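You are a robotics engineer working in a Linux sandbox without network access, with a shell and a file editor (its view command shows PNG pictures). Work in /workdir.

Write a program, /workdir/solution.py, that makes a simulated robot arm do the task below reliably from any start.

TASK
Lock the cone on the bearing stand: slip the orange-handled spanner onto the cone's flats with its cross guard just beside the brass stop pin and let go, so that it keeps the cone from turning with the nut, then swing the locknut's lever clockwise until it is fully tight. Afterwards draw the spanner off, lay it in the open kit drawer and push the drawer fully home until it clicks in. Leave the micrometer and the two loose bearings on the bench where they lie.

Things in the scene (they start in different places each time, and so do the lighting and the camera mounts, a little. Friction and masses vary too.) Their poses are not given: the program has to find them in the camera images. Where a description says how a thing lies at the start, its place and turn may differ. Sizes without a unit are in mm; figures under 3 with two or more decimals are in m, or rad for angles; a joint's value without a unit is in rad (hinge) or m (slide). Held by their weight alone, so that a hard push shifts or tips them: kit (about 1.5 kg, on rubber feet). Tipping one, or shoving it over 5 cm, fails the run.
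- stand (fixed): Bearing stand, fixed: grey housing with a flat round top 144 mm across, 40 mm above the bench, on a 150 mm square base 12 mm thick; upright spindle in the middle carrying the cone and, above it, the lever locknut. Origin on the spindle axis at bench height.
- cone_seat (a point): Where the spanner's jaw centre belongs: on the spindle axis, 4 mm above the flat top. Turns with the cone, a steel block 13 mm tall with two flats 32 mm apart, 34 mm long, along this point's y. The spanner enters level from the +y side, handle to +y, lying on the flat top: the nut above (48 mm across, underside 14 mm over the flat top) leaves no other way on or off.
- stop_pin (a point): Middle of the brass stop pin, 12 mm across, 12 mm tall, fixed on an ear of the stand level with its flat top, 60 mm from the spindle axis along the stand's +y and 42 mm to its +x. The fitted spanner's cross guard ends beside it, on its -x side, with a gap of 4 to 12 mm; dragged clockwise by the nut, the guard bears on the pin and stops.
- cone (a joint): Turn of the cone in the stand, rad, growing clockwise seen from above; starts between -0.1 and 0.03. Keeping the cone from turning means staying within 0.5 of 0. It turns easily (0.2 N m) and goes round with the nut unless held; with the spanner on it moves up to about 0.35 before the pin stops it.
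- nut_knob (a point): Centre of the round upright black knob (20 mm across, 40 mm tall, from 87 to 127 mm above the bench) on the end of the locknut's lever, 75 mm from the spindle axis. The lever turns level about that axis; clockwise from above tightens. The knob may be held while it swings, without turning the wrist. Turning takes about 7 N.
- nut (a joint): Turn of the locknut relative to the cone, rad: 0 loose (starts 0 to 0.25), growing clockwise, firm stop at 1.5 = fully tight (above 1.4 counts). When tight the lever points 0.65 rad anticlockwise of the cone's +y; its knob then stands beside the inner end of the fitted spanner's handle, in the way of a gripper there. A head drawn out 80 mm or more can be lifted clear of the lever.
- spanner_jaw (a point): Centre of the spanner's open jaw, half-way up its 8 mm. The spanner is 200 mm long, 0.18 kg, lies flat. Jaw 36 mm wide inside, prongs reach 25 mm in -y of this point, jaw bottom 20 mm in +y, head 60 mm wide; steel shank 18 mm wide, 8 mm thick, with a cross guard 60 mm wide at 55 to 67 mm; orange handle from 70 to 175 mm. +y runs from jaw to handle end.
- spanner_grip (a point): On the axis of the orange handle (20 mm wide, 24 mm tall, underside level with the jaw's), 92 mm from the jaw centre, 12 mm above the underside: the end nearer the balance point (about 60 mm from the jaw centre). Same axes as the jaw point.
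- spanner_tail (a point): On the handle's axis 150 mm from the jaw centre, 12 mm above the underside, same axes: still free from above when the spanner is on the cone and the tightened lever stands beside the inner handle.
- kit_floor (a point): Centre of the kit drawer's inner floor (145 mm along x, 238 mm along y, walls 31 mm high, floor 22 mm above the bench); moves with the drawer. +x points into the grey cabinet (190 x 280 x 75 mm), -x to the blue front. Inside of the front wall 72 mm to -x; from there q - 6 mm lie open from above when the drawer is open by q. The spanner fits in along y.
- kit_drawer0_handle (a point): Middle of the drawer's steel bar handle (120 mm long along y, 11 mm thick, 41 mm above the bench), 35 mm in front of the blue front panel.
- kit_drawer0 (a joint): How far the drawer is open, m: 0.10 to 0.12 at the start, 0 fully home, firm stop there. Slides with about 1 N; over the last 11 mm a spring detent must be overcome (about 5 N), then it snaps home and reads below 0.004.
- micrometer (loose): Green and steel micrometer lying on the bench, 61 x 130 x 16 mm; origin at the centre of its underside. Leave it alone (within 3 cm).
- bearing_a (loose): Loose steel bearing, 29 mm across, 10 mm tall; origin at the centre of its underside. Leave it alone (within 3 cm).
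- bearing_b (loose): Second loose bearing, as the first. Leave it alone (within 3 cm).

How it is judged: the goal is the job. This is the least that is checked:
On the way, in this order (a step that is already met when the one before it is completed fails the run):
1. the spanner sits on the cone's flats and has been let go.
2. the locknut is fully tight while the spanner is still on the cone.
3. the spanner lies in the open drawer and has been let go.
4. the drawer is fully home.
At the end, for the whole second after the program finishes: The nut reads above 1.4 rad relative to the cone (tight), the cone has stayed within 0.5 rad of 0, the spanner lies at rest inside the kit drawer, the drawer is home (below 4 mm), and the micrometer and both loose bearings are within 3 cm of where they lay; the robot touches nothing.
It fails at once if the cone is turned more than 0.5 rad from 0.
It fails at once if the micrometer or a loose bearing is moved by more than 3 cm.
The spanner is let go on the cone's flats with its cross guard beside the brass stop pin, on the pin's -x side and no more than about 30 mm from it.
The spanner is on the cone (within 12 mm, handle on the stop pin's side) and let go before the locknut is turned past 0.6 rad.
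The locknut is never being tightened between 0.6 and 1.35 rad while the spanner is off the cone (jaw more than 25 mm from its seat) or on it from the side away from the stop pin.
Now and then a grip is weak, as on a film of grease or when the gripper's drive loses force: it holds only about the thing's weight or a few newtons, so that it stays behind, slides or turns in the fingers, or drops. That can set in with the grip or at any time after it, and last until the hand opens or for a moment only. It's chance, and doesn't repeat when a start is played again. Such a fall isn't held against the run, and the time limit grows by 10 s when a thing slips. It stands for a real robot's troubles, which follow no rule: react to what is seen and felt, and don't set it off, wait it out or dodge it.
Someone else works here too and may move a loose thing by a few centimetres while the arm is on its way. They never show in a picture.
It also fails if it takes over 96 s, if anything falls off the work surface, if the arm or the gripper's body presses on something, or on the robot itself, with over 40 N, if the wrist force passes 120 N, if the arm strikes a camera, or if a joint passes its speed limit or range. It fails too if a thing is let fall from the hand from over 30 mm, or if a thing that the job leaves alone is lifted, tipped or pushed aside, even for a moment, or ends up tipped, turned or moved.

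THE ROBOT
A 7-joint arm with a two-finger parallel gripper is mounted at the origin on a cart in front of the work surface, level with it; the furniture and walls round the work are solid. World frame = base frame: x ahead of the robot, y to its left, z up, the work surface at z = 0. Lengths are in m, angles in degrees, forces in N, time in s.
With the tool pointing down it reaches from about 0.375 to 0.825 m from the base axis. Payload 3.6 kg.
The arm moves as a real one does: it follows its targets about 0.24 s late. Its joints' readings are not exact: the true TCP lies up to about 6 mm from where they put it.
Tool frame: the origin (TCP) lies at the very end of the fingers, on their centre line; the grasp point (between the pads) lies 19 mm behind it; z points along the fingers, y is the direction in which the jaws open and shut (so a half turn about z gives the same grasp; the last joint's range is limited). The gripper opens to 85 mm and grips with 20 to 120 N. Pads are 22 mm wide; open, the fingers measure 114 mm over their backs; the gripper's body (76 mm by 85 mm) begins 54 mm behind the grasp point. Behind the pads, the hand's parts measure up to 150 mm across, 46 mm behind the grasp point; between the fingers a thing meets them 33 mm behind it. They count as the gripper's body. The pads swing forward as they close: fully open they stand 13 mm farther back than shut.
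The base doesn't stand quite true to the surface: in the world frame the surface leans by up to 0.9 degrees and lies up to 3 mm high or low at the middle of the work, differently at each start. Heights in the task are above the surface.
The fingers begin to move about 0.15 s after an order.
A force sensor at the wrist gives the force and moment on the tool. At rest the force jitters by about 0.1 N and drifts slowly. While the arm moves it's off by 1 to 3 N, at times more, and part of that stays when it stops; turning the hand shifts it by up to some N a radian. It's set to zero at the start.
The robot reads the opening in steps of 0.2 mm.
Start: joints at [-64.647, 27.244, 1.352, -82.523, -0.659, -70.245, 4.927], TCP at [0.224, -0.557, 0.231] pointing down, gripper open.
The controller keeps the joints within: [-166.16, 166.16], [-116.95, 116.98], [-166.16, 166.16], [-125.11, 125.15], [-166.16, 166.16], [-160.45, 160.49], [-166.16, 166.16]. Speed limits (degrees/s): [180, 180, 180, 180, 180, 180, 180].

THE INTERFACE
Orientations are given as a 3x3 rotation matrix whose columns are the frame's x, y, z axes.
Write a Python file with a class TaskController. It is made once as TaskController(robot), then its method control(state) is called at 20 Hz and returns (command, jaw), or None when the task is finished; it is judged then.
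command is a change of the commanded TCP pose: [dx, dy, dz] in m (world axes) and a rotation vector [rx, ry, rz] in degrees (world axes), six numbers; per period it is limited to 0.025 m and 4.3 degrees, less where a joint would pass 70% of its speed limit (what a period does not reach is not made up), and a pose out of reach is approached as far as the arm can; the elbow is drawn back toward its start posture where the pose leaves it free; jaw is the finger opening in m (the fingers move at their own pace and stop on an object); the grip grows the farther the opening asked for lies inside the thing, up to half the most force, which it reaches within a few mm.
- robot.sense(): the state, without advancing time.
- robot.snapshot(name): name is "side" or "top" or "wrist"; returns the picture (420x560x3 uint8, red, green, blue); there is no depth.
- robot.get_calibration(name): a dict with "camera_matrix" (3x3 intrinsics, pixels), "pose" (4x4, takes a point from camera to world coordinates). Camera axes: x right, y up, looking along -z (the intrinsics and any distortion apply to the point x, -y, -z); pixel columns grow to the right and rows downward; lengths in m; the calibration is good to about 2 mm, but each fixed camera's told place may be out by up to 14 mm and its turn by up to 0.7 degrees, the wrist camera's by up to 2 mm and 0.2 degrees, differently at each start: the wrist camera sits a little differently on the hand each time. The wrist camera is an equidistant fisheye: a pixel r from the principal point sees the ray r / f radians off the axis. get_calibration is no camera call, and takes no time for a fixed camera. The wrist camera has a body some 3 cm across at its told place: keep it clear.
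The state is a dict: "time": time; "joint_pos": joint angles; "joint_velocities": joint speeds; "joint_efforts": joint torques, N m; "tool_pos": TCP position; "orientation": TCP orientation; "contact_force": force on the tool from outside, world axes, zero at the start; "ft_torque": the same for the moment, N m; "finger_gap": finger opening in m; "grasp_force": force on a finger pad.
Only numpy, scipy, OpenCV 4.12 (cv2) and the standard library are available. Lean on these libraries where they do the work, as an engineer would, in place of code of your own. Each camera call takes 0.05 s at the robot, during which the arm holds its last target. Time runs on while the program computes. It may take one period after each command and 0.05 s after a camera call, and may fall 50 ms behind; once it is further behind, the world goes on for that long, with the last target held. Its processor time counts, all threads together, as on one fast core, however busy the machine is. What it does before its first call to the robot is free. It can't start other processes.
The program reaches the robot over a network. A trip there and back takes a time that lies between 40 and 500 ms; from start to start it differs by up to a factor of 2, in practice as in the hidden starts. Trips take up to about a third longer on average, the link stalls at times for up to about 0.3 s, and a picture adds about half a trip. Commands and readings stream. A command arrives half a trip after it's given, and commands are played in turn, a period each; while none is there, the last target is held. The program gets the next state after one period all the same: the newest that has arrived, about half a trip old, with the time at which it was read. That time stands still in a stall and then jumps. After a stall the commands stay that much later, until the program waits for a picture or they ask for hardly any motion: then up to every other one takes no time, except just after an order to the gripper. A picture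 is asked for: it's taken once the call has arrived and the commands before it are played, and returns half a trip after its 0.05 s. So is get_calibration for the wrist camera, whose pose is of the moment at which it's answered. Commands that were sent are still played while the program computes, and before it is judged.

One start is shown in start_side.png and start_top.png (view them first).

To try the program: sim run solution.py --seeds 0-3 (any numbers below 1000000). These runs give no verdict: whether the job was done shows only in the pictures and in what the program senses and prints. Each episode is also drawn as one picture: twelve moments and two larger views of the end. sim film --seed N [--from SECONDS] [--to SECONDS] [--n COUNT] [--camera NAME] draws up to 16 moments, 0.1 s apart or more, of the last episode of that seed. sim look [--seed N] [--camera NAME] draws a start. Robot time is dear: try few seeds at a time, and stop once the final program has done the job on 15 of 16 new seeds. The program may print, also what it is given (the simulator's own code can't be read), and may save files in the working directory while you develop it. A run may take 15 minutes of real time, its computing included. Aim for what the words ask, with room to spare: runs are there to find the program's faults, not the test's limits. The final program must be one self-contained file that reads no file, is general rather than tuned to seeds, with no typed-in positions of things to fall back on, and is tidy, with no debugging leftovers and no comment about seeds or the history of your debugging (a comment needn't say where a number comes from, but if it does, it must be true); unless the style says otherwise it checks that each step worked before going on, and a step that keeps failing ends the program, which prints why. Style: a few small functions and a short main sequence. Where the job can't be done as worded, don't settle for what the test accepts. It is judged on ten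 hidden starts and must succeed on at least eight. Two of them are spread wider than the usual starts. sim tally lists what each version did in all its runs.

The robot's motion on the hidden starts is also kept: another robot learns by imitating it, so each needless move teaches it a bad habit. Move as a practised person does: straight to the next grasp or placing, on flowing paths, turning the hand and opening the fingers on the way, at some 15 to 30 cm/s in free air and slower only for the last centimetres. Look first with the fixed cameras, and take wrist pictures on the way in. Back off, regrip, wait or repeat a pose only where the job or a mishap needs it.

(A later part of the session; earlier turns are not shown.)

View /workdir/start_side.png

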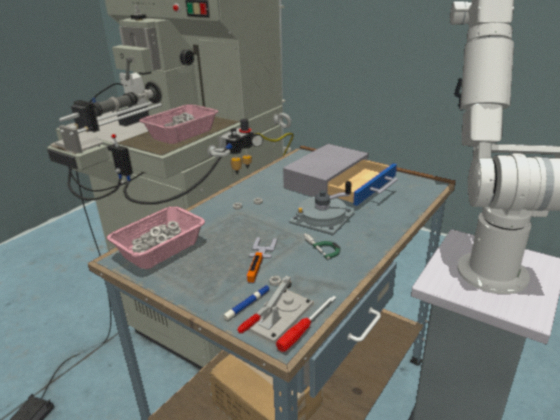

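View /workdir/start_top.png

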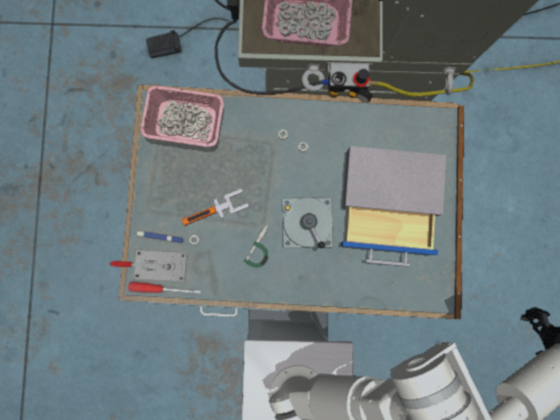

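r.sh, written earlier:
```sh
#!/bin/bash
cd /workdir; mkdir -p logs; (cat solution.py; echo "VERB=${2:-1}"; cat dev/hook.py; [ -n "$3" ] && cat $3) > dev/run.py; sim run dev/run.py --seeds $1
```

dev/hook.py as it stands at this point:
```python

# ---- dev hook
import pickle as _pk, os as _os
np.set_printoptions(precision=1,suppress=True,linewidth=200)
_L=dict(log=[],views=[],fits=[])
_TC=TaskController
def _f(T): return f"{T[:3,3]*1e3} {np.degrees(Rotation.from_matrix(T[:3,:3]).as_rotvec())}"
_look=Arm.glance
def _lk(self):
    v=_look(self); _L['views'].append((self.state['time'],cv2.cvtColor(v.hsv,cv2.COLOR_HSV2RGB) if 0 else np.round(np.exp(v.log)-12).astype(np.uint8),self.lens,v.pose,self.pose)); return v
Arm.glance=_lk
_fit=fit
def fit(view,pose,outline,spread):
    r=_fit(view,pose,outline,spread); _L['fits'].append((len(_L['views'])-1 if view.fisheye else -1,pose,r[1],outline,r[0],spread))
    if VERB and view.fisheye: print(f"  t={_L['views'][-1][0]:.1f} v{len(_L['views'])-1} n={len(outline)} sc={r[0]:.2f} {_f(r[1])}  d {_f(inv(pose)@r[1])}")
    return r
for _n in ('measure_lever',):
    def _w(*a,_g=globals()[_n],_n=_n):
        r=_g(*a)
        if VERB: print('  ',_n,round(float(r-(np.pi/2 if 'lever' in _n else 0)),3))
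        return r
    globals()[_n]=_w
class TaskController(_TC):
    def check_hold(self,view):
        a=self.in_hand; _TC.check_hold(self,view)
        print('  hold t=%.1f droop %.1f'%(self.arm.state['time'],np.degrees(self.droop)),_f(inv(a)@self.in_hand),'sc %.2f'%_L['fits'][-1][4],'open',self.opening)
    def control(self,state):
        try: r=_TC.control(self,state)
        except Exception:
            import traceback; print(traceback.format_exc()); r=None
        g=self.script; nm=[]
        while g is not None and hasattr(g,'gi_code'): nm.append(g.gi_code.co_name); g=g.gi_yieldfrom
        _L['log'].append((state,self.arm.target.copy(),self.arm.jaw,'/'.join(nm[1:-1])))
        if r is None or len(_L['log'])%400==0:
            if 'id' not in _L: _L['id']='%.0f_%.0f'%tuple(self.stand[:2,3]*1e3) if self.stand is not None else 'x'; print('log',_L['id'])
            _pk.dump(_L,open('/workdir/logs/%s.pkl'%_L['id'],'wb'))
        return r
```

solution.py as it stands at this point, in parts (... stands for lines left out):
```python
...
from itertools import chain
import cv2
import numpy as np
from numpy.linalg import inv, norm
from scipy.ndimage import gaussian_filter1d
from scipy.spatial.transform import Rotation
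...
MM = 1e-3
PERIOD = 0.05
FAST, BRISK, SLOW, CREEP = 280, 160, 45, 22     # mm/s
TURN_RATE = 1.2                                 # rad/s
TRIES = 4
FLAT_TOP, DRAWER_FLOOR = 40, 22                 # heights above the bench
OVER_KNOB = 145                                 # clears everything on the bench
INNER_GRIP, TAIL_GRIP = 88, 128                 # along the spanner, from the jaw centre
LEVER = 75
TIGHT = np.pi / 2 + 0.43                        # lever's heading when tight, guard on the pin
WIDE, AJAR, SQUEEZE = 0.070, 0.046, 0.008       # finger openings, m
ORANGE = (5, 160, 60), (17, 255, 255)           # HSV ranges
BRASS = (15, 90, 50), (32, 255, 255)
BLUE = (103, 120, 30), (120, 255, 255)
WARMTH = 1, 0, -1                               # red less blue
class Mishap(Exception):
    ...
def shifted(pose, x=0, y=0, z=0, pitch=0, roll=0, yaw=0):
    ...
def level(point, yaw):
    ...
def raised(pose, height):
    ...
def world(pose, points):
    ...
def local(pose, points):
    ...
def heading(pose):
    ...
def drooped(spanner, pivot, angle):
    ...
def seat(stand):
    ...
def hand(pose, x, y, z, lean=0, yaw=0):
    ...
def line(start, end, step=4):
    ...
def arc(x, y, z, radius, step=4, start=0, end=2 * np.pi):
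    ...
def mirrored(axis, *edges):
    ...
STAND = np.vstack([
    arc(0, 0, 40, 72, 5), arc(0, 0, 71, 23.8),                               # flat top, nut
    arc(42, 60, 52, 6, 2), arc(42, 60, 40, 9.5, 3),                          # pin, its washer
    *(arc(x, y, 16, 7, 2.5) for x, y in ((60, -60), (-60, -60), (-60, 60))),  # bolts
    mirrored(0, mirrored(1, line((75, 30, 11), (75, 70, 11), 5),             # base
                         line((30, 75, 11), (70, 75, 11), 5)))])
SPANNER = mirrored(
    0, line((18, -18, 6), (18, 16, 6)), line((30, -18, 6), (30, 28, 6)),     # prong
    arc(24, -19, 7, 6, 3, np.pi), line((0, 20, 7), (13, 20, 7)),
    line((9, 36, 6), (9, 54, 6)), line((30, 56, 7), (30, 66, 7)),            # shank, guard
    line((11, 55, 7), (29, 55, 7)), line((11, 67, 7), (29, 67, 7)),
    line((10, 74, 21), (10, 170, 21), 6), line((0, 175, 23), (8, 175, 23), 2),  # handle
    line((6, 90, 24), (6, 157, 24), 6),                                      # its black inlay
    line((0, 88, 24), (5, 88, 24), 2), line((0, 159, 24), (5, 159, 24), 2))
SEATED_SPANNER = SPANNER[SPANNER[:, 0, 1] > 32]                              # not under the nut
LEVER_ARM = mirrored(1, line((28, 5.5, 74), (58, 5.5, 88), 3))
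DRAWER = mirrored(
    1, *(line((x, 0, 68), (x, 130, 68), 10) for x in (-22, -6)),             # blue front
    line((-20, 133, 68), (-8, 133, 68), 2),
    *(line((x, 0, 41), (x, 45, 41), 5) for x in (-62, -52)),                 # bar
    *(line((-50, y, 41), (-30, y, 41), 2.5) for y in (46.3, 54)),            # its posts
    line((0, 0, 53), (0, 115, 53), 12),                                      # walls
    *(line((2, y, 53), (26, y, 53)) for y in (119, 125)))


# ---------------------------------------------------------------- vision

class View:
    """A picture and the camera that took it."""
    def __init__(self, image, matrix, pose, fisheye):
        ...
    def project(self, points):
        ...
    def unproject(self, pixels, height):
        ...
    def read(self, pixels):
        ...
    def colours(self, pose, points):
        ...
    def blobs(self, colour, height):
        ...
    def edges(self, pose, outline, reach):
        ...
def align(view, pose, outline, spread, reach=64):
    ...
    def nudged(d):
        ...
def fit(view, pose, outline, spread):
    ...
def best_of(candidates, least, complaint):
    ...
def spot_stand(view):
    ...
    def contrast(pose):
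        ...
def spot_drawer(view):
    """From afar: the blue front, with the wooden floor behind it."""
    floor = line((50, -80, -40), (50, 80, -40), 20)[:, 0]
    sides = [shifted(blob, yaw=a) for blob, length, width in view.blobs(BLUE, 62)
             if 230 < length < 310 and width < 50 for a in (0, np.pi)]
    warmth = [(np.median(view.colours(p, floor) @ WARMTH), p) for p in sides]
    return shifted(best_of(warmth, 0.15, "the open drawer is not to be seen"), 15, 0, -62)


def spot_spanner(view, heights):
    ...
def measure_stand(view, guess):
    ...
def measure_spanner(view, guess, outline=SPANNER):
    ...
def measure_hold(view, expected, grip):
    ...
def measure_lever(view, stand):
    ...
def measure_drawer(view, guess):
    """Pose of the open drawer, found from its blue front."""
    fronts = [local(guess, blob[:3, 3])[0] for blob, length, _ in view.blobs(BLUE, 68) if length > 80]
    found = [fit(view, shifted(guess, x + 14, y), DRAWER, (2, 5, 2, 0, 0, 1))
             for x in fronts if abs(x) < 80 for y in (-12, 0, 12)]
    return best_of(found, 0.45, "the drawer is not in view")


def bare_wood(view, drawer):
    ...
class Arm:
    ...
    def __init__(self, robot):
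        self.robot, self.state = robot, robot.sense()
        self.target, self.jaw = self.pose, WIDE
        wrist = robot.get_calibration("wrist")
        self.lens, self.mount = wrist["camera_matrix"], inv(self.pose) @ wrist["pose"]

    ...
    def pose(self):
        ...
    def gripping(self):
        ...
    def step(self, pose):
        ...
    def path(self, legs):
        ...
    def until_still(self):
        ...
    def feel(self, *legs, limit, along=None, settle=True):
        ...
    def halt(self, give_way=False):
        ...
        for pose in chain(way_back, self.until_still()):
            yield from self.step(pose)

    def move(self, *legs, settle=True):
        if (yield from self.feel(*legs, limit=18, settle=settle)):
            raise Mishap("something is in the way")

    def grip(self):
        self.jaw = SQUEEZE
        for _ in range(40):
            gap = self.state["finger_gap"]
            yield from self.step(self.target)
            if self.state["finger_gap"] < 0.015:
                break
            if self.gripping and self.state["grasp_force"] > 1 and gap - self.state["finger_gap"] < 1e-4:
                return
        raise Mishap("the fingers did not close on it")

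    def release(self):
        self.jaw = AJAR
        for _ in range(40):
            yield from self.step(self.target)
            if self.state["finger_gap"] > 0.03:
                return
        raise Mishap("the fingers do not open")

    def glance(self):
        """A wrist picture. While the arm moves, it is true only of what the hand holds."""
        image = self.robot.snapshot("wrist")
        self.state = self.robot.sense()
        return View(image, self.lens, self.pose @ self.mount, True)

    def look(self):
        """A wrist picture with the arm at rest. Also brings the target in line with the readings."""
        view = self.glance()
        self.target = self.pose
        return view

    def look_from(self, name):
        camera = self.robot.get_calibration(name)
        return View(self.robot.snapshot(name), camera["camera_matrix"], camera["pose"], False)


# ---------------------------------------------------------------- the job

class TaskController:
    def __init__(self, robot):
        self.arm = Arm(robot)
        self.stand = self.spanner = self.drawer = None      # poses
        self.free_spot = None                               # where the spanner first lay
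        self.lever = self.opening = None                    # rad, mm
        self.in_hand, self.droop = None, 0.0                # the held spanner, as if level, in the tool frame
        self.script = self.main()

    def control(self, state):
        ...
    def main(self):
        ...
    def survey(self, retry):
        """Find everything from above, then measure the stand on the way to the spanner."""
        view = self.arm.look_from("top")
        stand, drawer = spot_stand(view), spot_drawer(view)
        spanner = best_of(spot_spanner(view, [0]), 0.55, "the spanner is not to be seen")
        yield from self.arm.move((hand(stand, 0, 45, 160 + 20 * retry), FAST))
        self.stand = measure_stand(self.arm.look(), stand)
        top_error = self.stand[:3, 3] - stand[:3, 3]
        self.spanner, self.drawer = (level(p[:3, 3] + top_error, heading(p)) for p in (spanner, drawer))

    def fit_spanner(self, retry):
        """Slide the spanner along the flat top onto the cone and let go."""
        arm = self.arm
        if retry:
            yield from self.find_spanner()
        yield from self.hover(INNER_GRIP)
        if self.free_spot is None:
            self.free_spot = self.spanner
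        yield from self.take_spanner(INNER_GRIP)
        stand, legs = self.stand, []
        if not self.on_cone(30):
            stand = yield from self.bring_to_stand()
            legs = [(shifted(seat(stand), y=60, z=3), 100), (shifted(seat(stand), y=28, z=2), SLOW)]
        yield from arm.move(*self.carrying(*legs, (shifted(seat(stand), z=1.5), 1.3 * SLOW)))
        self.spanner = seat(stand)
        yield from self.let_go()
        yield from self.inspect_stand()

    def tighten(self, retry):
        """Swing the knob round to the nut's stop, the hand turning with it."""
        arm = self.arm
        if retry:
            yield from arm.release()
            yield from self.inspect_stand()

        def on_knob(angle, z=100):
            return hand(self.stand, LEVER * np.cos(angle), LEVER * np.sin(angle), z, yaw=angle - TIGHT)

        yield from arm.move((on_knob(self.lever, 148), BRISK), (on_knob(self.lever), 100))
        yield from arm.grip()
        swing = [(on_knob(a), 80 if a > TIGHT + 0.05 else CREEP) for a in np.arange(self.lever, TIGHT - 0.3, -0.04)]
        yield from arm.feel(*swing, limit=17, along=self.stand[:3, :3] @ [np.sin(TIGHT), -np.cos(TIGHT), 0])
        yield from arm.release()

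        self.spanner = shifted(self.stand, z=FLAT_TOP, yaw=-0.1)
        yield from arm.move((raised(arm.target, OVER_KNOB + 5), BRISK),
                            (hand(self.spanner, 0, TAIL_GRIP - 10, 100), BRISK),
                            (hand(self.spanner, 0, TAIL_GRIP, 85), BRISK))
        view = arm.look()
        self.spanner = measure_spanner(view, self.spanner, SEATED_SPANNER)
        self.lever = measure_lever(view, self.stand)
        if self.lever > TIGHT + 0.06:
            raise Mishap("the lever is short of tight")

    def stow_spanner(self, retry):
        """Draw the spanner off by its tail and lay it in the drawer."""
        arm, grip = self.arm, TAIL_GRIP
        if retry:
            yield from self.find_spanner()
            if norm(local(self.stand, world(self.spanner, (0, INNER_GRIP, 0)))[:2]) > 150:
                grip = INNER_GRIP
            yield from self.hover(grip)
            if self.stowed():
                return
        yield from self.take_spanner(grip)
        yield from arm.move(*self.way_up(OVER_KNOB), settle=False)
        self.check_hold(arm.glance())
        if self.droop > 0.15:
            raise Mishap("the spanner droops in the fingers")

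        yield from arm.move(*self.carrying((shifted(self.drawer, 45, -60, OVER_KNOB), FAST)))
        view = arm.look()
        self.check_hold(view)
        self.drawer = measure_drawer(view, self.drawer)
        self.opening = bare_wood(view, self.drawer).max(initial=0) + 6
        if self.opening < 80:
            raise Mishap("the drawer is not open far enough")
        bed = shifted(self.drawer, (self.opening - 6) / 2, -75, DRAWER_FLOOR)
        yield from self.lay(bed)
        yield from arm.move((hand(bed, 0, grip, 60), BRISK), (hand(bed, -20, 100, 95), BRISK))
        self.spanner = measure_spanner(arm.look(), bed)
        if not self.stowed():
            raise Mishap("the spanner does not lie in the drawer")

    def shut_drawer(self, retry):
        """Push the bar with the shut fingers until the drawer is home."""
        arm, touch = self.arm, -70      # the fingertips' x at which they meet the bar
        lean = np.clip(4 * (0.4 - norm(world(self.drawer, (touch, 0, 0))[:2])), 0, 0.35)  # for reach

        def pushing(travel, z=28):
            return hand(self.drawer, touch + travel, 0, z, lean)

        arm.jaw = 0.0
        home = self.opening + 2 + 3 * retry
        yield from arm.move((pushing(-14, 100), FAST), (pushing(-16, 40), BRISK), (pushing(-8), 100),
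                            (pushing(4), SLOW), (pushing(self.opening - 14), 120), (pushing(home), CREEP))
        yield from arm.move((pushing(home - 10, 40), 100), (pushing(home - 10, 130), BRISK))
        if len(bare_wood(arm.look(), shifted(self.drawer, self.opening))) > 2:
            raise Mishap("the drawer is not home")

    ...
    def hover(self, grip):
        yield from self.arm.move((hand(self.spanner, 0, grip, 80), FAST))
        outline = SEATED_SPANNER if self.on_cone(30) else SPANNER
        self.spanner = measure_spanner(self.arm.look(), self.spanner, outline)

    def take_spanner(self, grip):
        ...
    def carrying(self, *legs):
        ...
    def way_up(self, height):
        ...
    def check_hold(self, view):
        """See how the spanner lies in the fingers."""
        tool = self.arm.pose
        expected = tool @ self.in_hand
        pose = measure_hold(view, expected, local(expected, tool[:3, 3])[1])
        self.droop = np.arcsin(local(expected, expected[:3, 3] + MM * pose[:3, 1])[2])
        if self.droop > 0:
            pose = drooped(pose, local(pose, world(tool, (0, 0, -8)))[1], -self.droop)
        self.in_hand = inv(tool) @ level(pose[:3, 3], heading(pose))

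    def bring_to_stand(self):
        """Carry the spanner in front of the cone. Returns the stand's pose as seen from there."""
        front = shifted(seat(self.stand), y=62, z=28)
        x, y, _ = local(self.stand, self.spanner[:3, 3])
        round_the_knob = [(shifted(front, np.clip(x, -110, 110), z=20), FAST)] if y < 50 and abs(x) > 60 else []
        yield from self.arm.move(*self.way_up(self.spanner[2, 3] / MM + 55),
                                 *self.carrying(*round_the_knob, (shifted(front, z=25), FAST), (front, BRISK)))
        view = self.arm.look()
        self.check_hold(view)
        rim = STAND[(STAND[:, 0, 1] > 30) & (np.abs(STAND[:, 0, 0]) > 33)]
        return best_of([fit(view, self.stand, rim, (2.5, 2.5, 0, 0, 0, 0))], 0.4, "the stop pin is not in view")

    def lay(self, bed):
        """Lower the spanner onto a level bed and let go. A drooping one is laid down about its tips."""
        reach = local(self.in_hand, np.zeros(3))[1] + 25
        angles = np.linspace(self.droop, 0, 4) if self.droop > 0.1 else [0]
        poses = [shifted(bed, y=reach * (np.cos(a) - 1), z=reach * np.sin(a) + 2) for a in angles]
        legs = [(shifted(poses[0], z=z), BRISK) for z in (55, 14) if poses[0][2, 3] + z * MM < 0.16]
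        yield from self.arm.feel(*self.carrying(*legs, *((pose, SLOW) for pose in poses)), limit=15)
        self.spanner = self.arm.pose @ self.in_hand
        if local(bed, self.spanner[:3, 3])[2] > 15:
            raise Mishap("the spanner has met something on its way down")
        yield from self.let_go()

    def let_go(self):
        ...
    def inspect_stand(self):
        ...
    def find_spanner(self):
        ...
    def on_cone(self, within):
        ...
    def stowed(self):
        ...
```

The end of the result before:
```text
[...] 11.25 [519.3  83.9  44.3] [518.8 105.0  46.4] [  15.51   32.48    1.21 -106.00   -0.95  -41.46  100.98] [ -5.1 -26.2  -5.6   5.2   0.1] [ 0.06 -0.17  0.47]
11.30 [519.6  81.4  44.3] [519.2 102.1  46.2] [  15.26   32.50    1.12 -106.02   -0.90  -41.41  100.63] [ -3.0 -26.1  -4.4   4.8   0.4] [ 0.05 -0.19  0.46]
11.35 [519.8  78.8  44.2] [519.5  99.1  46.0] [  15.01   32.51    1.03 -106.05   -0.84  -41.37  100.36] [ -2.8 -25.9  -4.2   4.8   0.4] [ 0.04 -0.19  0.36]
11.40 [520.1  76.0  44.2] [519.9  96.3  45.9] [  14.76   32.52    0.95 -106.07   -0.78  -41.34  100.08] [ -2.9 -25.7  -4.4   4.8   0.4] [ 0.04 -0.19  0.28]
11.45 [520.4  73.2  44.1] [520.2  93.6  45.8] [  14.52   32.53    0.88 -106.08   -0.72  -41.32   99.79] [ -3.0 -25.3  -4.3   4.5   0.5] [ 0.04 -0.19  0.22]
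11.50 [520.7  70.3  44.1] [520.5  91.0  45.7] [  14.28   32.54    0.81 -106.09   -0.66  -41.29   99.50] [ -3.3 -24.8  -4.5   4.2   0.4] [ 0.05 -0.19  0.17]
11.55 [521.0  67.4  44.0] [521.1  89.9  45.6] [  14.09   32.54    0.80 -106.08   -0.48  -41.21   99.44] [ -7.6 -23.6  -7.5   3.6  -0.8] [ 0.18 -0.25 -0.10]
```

```bash
cd /workdir; cat > dev/t9.py <<'E'
import sys,pickle,time,glob; sys.path.insert(0,'.')
from solution import *
o=[]
for nm,k in (('575_45',6),('575_45',7),('579_79',9)):
    L=pickle.load(open(f'logs/{nm}.pkl','rb')); t,im,K,P,H=L['views'][k]; v=View(im,K,P,True)
    im=cv2.resize(im[:330,270:460,::-1],None,fx=3.3,fy=3.3,interpolation=cv2.INTER_CUBIC)
    fs=[f for f in L['fits'] if f[0]==k and len(f[3]) in (176,208)]
    if fs:
        f=max(fs,key=lambda f:f[4]); print(local(f[2],P[:3,3]))
        for p in v.project(world(f[2],f[3][:,0])): cv2.circle(im,tuple(((p-[270,0]+.5)*3.3-.5).round().astype(int).tolist()),1,(0,255,0),-1)
    o.append(im)
cv2.imwrite('pics/a.png',np.hstack(o))
E
python3 dev/t9.py
```

View /workdir/pics/a.png

```text
[ 43.30886084   4.1496434  287.18502784]
[ 42.09686285 -12.0225083  244.68283463]
```

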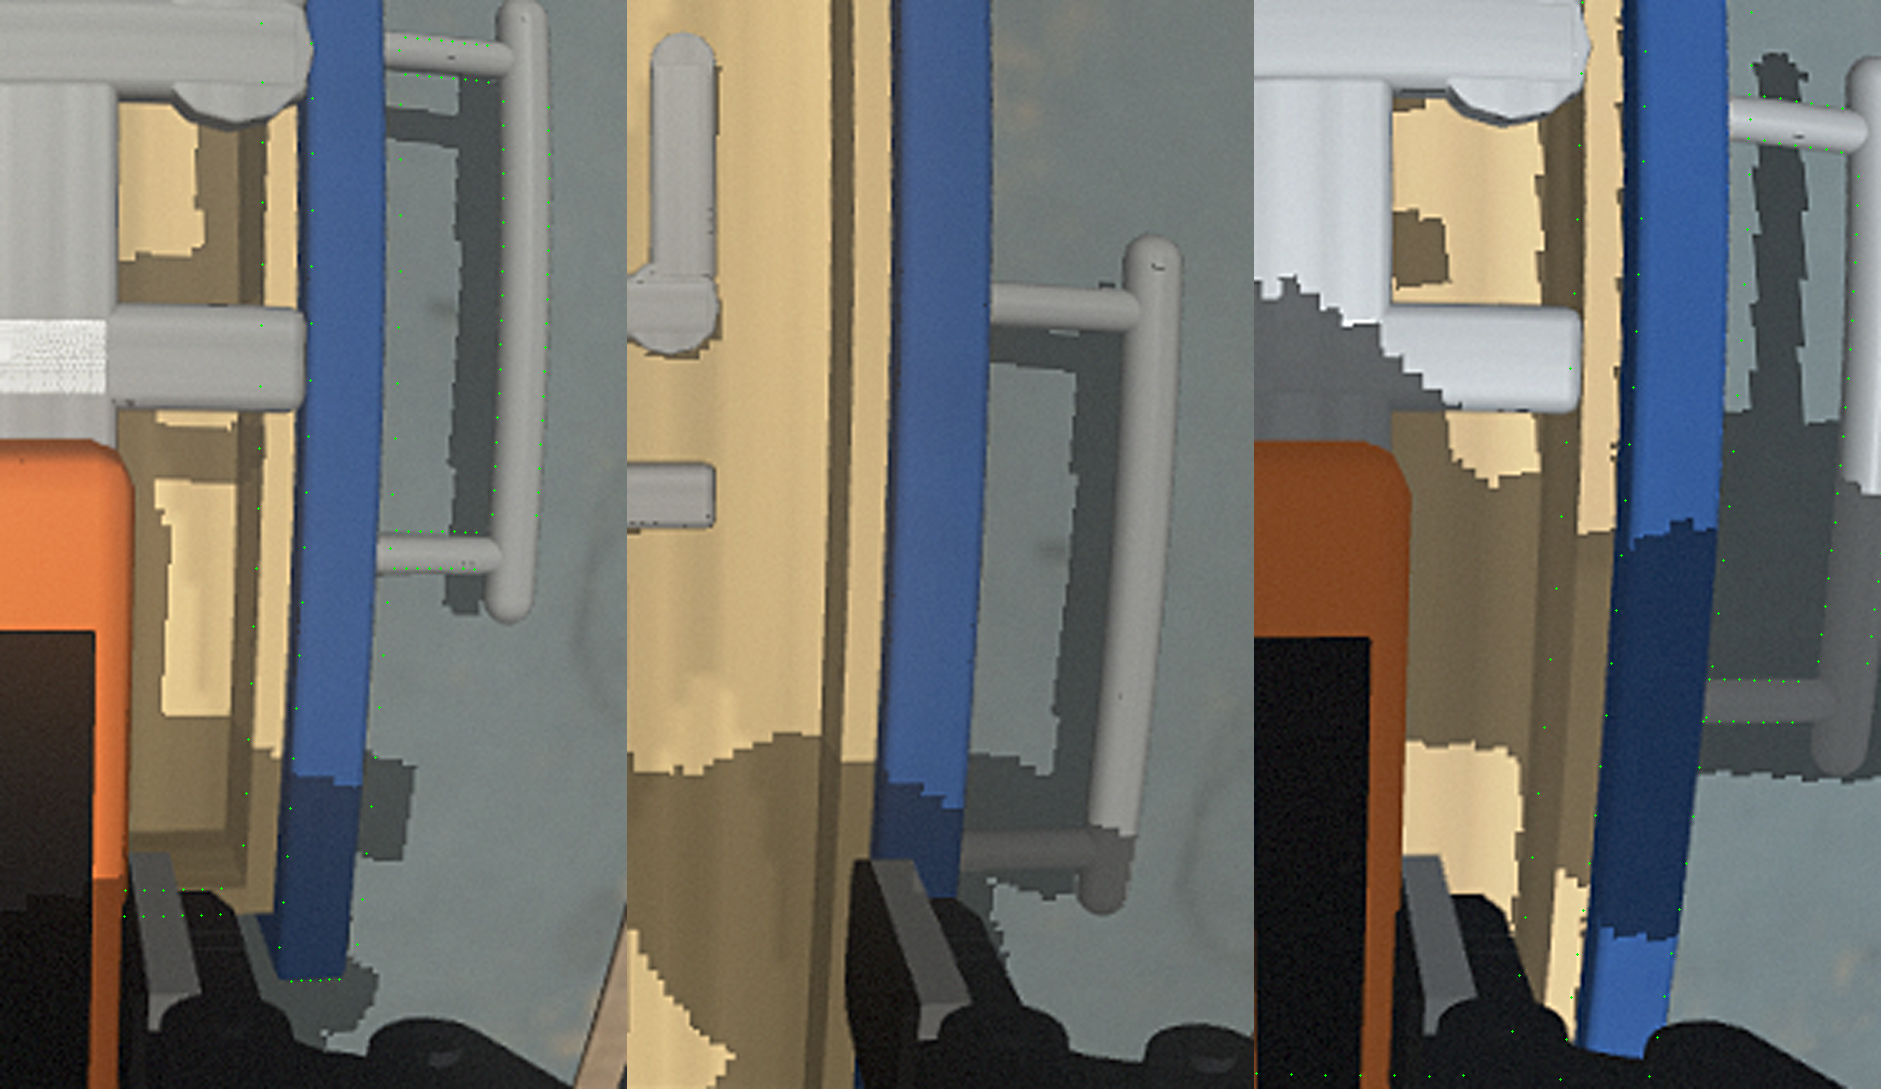

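```bash
cd /workdir; cat > dev/t10.py <<'E'
import sys,pickle,time,glob; sys.path.insert(0,'.')
from solution import *
from scipy.optimize import minimize
np.set_printoptions(precision=2,suppress=True,linewidth=200)
V=[]
for fn,x in zip(sorted(glob.glob('d2/*.pkl')),[(380.5,-296.7,-1.9,.2),(440,-308.4,-.5,1.36),(490.3,-289.8,5,-8.3),(386.8,-262,-4.8,3.1)]):
    q=pickle.load(open(fn,'rb'))['pics'][0]; V.append([View(q['im'],q['cal']['camera_matrix'],q['cal']['pose'],True),shifted(np.eye(4),*x[:3],yaw=np.radians(x[3]))])
for nm,k,x in (('575_45',6,(388.6,-266.5,2,3.3)),('575_45',7,(388.6,-266.5,2,3.3)),('579_79',9,(492,-289.6,3,-8.3)),('579_79',10,(492,-289.6,3,-8.3))):
    L=pickle.load(open(f'logs/{nm}.pkl','rb')); t,im,K,P,H=L['views'][k]; V.append([View(im,K,P,True),shifted(np.eye(4),*x[:3],yaw=np.radians(x[3]))])
def G(p):
    m=lambda *e:mirrored(1,*e)
    return dict(f=m(line((p['f'],0,p['zp']),(p['f'],130,p['zp']),10)),b=m(line((p['b'],0,53),(p['b'],130,53),10)),end=m(line((-18,p['L'],p['zp']),(-9,p['L'],p['zp']),2)),
      bar=m(*(line((p['bar']+s*p['rb'],0,41),(p['bar']+s*p['rb'],45,41),5) for s in(-1,1))),post=m(*(line((-48,p['post']+s*p['rp'],41),(-28,p['post']+s*p['rp'],41),2.5) for s in(-1,1))),
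      wall=m(line((0,0,53),(0,115,53),10)),side=m(*(line((2,y,53),(26,y,53)) for y in(119,p['so']))))
p=dict(f=-20,b=-6.5,zp=68,L=133,bar=-56,rb=5.3,post=50,rp=3.8,so=125)
def sc(m):
    o=[]
    for v,T in V:
        uv=v.project(world(T,m[:,0])); ok=(uv[:,1]>5)&(uv[:,1]<300)
        o+=list(v.edges(T,m[ok],4)[0][:,4]) if ok.any() else []
    return np.mean(o)
for it in range(4):
    M=np.vstack(list(G(p).values()))
    for r in V:
        s,r[1]=max((fit(r[0],shifted(r[1],y=y),M,(1.5,3,2,0,0,.5)) for y in (-3,0,3)),key=lambda c:c[0])
        if it in(0,3): print(round(s,2),r[1][:3,3]*1e3,round(np.degrees(heading(r[1])),2))
    for g,k in (('f','f'),('b','b'),('bar','bar'),('bar','rb'),('post','post'),('post','rp'),('side','so'),('end','L')):
        vs=p[k]+np.arange(-2,2.1,.25); p[k]=float(vs[np.argmax([sc(G({**p,k:x})[g]) for x in vs])])
    c=[(sc(np.vstack([G({**p,'zp':z,'f':f})['f']])),z,f) for z in range(58,78,2) for f in np.arange(-24,-16,.5)]; print(sorted(c)[-4:])
    print(p,{g:round(float(sc(m)),2) for g,m in G(p).items()})
E
OMP_NUM_THREADS=1 python3 dev/t10.py
```

```text
0.8 [ 378.55 -296.63   -3.24] 0.2
0.85 [ 438.36 -308.7    -0.62] 1.39
0.81 [ 488.81 -289.12    4.95] -8.27
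0.77 [ 385.83 -262.47   -3.17] 3.13
0.67 [ 388.65 -266.68    6.32] 3.35
0.66 [ 388.76 -267.24    6.42] 3.47
0.6 [ 488.76 -289.      4.99] -8.48
0.62 [ 489.28 -290.42    6.19] -8.86
[(np.float32(0.8630557), 62, np.float64(-21.0)), (np.float32(0.86337346), 58, np.float64(-22.0)), (np.float32(0.86700004), 62, np.float64(-20.5)), (np.float32(0.8700286), 60, np.float64(-21.5))]
{'f': -19.25, 'b': -6.5, 'zp': 68, 'L': 132.5, 'bar': -56.25, 'rb': 5.05, 'post': 50.25, 'rp': 3.8, 'so': 124.5} {'f': 0.8, 'b': 0.9, 'end': 0.87, 'bar': 0.7, 'post': 0.7, 'wall': 0.73, 'side': 0.69}
[(np.float32(0.8747195), 58, np.float64(-21.5)), (np.float32(0.87938017), 64, np.float64(-20.0)), (np.float32(0.882544), 60, np.float64(-21.0)), (np.float32(0.8853813), 62, np.float64(-20.5))]
{'f': -19.0, 'b': -6.25, 'zp': 68, 'L': 132.75, 'bar': -56.25, 'rb': 5.05, 'post': 50.5, 'rp': 3.8, 'so': 124.75} {'f': 0.84, 'b': 0.9, 'end': 0.88, 'bar': 0.69, 'post': 0.71, 'wall': 0.77, 'side': 0.71}
[(np.float32(0.87836874), 64, np.float64(-20.0)), (np.float32(0.8813228), 58, np.float64(-21.5)), (np.float32(0.88621783), 60, np.float64(-21.0)), (np.float32(0.88627654), 62, np.float64(-20.5))]
{'f': -19.0, 'b': -6.25, 'zp': 68, 'L': 133.0, 'bar': -56.25, 'rb': 5.05, 'post': 50.5, 'rp': 3.8, 'so': 125.0} {'f': 0.83, 'b': 0.9, 'end': 0.87, 'bar': 0.69, 'post': 0.71, 'wall': 0.78, 'side': 0.71}
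0.8 [ 378.07 -296.52   -3.92] 0.12
0.85 [ 437.88 -308.41   -2.67] 1.44
0.8 [ 488.48 -288.6     2.82] -8.26
0.77 [ 385.42 -262.19   -4.53] 3.28
0.71 [ 387.79 -266.61    4.33] 3.27
0.71 [ 388.29 -266.94    5.74] 3.34
0.68 [ 488.11 -288.7     3.11] -8.04
0.69 [ 488.6 -289.4    4.5] -8.11
[(np.float32(0.87519073), 58, np.float64(-21.5)), (np.float32(0.8822732), 64, np.float64(-20.0)), (np.float32(0.8845198), 60, np.float64(-21.0)), (np.float32(0.886904), 62, np.float64(-20.5))]
{'f': -19.0, 'b': -6.25, 'zp': 68, 'L': 133.0, 'bar': -56.25, 'rb': 5.05, 'post': 50.75, 'rp': 3.8, 'so': 125.0} {'f': 0.84, 'b': 0.9, 'end': 0.89, 'bar': 0.7, 'post': 0.71, 'wall': 0.77, 'side': 0.71}
```

```bash
cd /workdir; sed -i "s/(386.8,-262,-4.8,3.1)/(386.8,-265,3.5,3.1)/; s/^p=dict.*/p=dict(f=-20.5,b=-6.25,zp=62,L=135.5,bar=-56,rb=5.1,post=51,rp=3.8,so=125)/" dev/t10.py; OMP_NUM_THREADS=1 python3 dev/t10.py | tail -10
```

```text
0.81 [ 378.36 -296.17   -4.9 ] 0.15
0.85 [ 437.75 -308.27   -2.89] 1.47
0.82 [ 488.55 -288.95    3.07] -8.28
0.78 [ 386.75 -265.75    3.  ] 3.22
0.71 [ 387.54 -266.3     3.81] 3.28
0.72 [ 387.99 -266.75    5.26] 3.46
0.7 [ 487.57 -288.66    2.3 ] -8.04
0.71 [ 487.82 -288.9     2.83] -8.16
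[(np.float32(0.8717287), 64, np.float64(-20.0)), (np.float32(0.884868), 62, np.float64(-20.5)), (np.float32(0.8892249), 58, np.float64(-21.5)), (np.float32(0.89127237), 60, np.float64(-21.0))]
{'f': -20.5, 'b': -6.25, 'zp': 62, 'L': 136.5, 'bar': -56.0, 'rb': 5.1, 'post': 51.0, 'rp': 3.8, 'so': 125.25} {'f': 0.88, 'b': 0.91, 'end': 0.9, 'bar': 0.69, 'post': 0.72, 'wall': 0.79, 'side': 0.71}
```

```bash
cd /workdir; python3 - <<'E'
s=open('solution.py').read()
def cut(a,b,new):
    global s
    i=s.index(a); j=s.index(b,i) if b else len(s); s=s[:i]+new+s[j:]
def rep(a,b):
    global s
    assert a in s,a
    s=s.replace(a,b)
cut("DRAWER = mirrored(","\n\n# ------",'''DRAWER = mirrored(
    1, line((-20.5, 0, 62), (-20.5, 130, 62), 10), line((-18, 136.5, 62), (-9, 136.5, 62), 2),  # blue front
    *(line((x, 0, 41), (x, 45, 41), 5) for x in (-61, -51)),                 # bar
    *(line((-48, y, 41), (-28, y, 41), 2.5) for y in (47.2, 54.8)),          # its posts
    *(line((x, 0, 53), (x, 115, 53), 10) for x in (-6.2, 0)),                # walls
    *(line((2, y, 53), (26, y, 53)) for y in (119, 125)))
''')
rep("view.blobs(BLUE, 68)","view.blobs(BLUE, 62)"); rep("x + 14, y","x + 13, y"); rep("15, 0, -62)","13, 0, -62)")
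cut("    def feel(","    def grip(self)",'''    def feel(self, *legs, felt, settle=True):
        """Go through the legs. Stops short and returns True once felt(change of force) holds."""
        if not self.pressing:
            self.unloaded = self.state["contact_force"]
        self.pressing, poses = False, self.path(legs)
        for pose in chain(poses, self.until_still() if settle else ()):
            yield from self.step(pose)
            if self.jaw == SQUEEZE and not self.gripping:
                raise Mishap("it slipped out of the fingers")
            force = self.state["contact_force"] - self.unloaded
            if felt(force) or norm(force) > 45:
                reached = poses[norm(poses[:, :3, 3] - self.state["tool_pos"], axis=1).argmin()]
                for back in self.path([(reached, 1.5 * FAST)])[3:]:     # the target has run ahead
                    yield from self.step(back)
                self.pressing = True
                break
        return self.pressing

    def move(self, *legs, settle=True):
        limit = 35 if self.pressing else 20
        if (yield from self.feel(*legs, felt=lambda force: norm(force) > limit, settle=settle)):
            raise Mishap("something is in the way")

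''')
rep("self.target, self.jaw = self.pose, WIDE\n","self.target, self.jaw = self.pose, WIDE\n        self.unloaded, self.pressing = self.state[\"contact_force\"], False\n")
cut("    def glance(self)","    def look_from",'''    def look(self):
        """A wrist picture. If the arm is still moving, it is true only of what the hand holds."""
        image = self.robot.snapshot("wrist")
        self.state = self.robot.sense()
        return View(image, self.lens, self.pose @ self.mount, True)

    def sync(self):
        """At rest in free air: bring the target in line with the readings."""
        self.target = self.pose

''')
rep("arm.glance()","arm.look()")
rep("        top_error =","        self.arm.sync()\n        top_error =")
rep("self.spanner, outline)\n","self.spanner, outline)\n        self.arm.sync()\n")
cut("        stand, legs = self.stand, []","        yield from self.let_go()",'''        stand = self.stand if self.on_cone(30) else (yield from self.bring_to_stand())
        yield from self.slide_on(seat(stand))
''')
rep('''        """Slide the spanner along the flat top onto the cone and let go."""
        arm = self.arm
''','''        """Slide the spanner along the flat top onto the cone and let go."""
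''')
cut("        yield from arm.move((on_knob(self.lever, 148)","        self.spanner = shifted(self.stand, z=FLAT_TOP, yaw=-0.1)",'''        def at_stop(_):
            x, y, _ = local(self.stand, arm.state["tool_pos"])
            force = (arm.state["contact_force"] - self.calm) @ self.stand[:3, :3]
            return y > 0 and np.arctan2(y, x) < TIGHT + 0.15 and force @ [-y, x, 0] / LEVER > 15

        yield from arm.move((on_knob(self.lever, 148), BRISK), (on_knob(self.lever), 100))
        yield from arm.grip()
        swing = [(on_knob(a), 80 if a > TIGHT else CREEP) for a in np.arange(self.lever, TIGHT - 0.3, -0.04)]
        if not (yield from arm.feel(*swing, felt=at_stop)):
            raise Mishap("the lever met no stop")
        yield from arm.release()

''')
rep('''        arm = self.arm
        yield from arm.move((raised(arm.target, max(90''','''        arm = self.arm
        yield from arm.move((raised(arm.target, max(90''')
rep("        yield from self.let_go()\n        yield from self.inspect_stand()\n","        yield from self.let_go()\n        self.calm = self.arm.state[\"contact_force\"]\n        yield from self.inspect_stand()\n")
rep("        self.script = self.main()","        self.calm = None                                    # force reading at the stand, touching nothing\n        self.script = self.main()")
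rep("self.arm, -70 ","self.arm, -72 "); rep("self.opening + 2 + 3 * retry","self.opening + 4 * retry")
rep("        if self.droop > 0:\n","        if self.droop > 0.035:\n")
rep("(2.5, 2.5, 0, 0, 0, 0)","(2.5, 2.5, 2, 0, 0, 0.5)")
rep("limit=15)","felt=lambda f: norm(f) > 15)")
rep("    def lay(self, bed)",'''    def slide_on(self, lane):
        """Push the jaw home, mid-way between flat top and nut. A prong that catches is eased sideways."""
        arm, torque = self.arm, self.arm.state["ft_torque"]

        def jaw_out(tool):
            return local(lane, (tool @ self.in_hand)[:3, 3])[1]

        for _ in range(5):
            legs = [(shifted(lane, y=y, z=z), speed) for y, z, speed
                    in ((58, 3, 100), (46, 3, SLOW), (33, 3, CREEP), (6, 3, 60), (0, 2, SLOW)) if y < jaw_out(arm.target)]
            caught = legs and (yield from arm.feel(*self.carrying(*legs), felt=lambda f: f @ lane[:3, 1] > 5))
            self.spanner = arm.pose @ self.in_hand
            if not caught or jaw_out(arm.pose) < 4:
                return
            lane = shifted(lane, x=np.copysign(1.5, (arm.state["ft_torque"] - torque)[2]))
            yield from arm.move(*self.carrying((shifted(lane, y=jaw_out(arm.pose) + 5, z=3), SLOW)))
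        raise Mishap("the jaw does not go onto the cone")

    def lay(self, bed)''')
open('solution.py','w').write(s)
h=open('dev/hook.py').read().replace("Arm.glance","Arm.look")
h=h.replace("class TaskController(_TC):\n","""class TaskController(_TC):
    def slide_on(self,lane):
        n=len(_L['log'])
        try: yield from _TC.slide_on(self,lane)
        finally:
            S=[l[0] for l in _L['log'][n:]]; P=np.array([local(lane,world(np.block([[s['orientation'],s['tool_pos'][:,None]],[0,0,0,1]])@self.in_hand,(0,-20,0))) for s in S])+[0,20,0]
            F=np.array([(s['contact_force']-S[0]['contact_force'])@lane[:3,:3] for s in S])
            print('  slide %.1fs'%(len(S)*.05),[P[np.abs(P[:,1]-y).argmin()] for y in(48,38,25)],P[-1],'Fmax',np.abs(F).max(0))
""")
h=h.replace("if VERB and view.fisheye:","if VERB and view.fisheye and (VERB>1 or r[0]<.56 or len(outline)==102):")
h=h.replace("        if VERB: print('  ',_n","        if VERB: print('  ',_n")
open('dev/hook.py','w').write(h)
E
rm logs/*; dev/r.sh 2-5
```

```text
seed 2: ran (41.88 s, 0.82 s of it while the program computed)
  peaks (forces smoothed over 0.04 s; joint_speed as a share of its limit): {'wrist_N': 27.37, 'joint_speed': 0.38}; upsets: ['spanner was moved 19 mm at 4.5 s']
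  printed:
      hold t=9.7 droop 0.3 [-0.2  0.1 -1. ] [-0.1  0.   0.6] sc 0.76 open None
      t=9.7 v2 n=102 sc=0.68 [561.    9.9  -2.2] [ -0.    0.  -12.3]  d [-2.4 -1.8  0.7] [-0.  -0.  -0.7]
      slide 2.3s [array([-0.4, 47.2,  2.7]), array([-0.6, 38.6,  1. ]), array([-0.4, 25.7,  2.2])] [-0.3  2.2  1.8] Fmax [0.6 1.  2.9]
       measure_lever 2.01
    tighten: the lever met no stop
    log 560_9
      t=23.0 v4 n=98 sc=0.38 [542.8  24.1   0.5] [  0.  -0. -18.]  d [-19.4  12.  -39.7] [ 0.  -0.  -8.3]
       measure_lever 0.4
    tighten: the lever met no stop
       measure_lever 0.39
    tighten: the lever met no stop
       measure_lever 0.4
    tighten: the lever met no stop
    Giving up: tighten failed 4 times.
seed 3: ran (39.98 s, 0.65 s of it while the program computed)
  peaks (forces smoothed over 0.04 s; joint_speed as a share of its limit): {'wrist_N': 26.83, 'joint_speed': 0.41}; upsets: ['spanner was moved 25 mm at 2.8 s']
  printed:
      t=5.7 v1 n=156 sc=0.31 [581.1 166.5  -5.7] [  0.   -0.  -20.8]  d [-10.8  -8.3  -0.7] [ 0.  -0.   4.7]
      hold t=10.2 droop -0.6 [-0.5 -0.3 -0.2] [ 0.  -0.2  0.1] sc 0.80 open None
      t=10.2 v2 n=102 sc=0.70 [530.2 -34.5  -4.9] [-0.  -0.   3.2]  d [-3.1 -0.5  0.1] [ 0.  -0.  -0.6]
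      slide 2.4s [array([ 1.1, 47.5,  3.3]), array([ 0.6, 37.5,  3.1]), array([ 0.7, 24.2,  3.1])] [1.1 4.  2.8] Fmax [ 0.9  3.  14.1]
       measure_lever 2.13
    log 532_-36
       measure_lever 0.4
      hold t=27.3 droop 0.2 [-0.3 -0.1 -0.5] [ 0.1 -0.2  0.2] sc 0.85 open None
      hold t=29.9 droop -0.6 [0.  0.3 1.8] [-0.1  0.  -0. ] sc 0.90 open None
    Done: nut tight, spanner in the drawer, drawer home.
seed 4: ran (45.13 s, 0.83 s of it while the program computed)
  peaks (forces smoothed over 0.04 s; joint_speed as a share of its limit): {'wrist_N': 19.94, 'joint_speed': 0.39}
  printed:
      hold t=9.5 droop -2.0 [-1.  -0.6  2.6] [-0.1  0.1  0.3] sc 0.80 open None
      t=9.5 v2 n=102 sc=0.68 [547.5   5.5   0.4] [ -0.   0. -12.]  d [-2.7 -0.7  0.7] [-0.   0.   0.2]
      slide 2.4s [array([-0.1, 48. ,  3.2]), array([-0.2, 37.9,  1.8]), array([ 0.1, 24.6,  1.9])] [0.7 2.4 2. ] Fmax [ 1.   2.6 15.3]
       measure_lever 2.08
    tighten: the lever met no stop
    log 548_4
      t=22.4 v4 n=98 sc=0.36 [531.6  11.5  36.7] [  0.    0.  -18.4]  d [-15.9   1.8  -3.9] [ 0.  0. -8.]
       measure_lever 0.39
       measure_lever 0.38
      hold t=32.6 droop -2.5 [-1.7 -0.3  2.1] [ 0.1 -0.2 -0.4] sc 0.85 open None
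      hold t=35.1 droop -1.4 [ 0.2  0.3 -0.2] [-0.  -0.1  0. ] sc 0.89 open None
    Done: nut tight, spanner in the drawer, drawer home.
seed 5: ran (38.75 s, 0.73 s of it while the program computed)
  peaks (forces smoothed over 0.04 s; joint_speed as a share of its limit): {'wrist_N': 26.26, 'joint_speed': 0.41}
  printed:
      hold t=9.3 droop 1.3 [-1.4  0.6 -5.5] [-0.1  0.1 -0. ] sc 0.83 open None
      t=9.3 v2 n=102 sc=0.75 [499.8  31.5  -2.8] [ 0.  -0.  -6.2]  d [-3.  -1.2  1. ] [ 0.  -0.  -0.4]
      slide 2.3s [array([-0.1, 47.9,  3.2]), array([-0.7, 38.4,  1. ]), array([-0.2, 26.1,  2.3])] [0.6 1.7 2. ] Fmax [2.9 0.7 0.7]
       measure_lever 2.17
    log 503_31
       measure_lever 0.41
      hold t=26.0 droop -1.1 [-1.5 -0.8  0.9] [ 0.1 -0.2 -0.3] sc 0.87 open None
      hold t=28.6 droop -1.1 [ 0.2 -0.4  1.8] [-0.  -0.1  0.1] sc 0.90 open None
    Done: nut tight, spanner in the drawer, drawer home.
seed 2 drawn, picture: /workdir/pics/film_31_2.png
seed 3 drawn, picture: /workdir/pics/film_31_3.png
seed 4 drawn, picture: /workdir/pics/film_31_4.png
seed 5 drawn, picture: /workdir/pics/film_31_5.png
4 run
```

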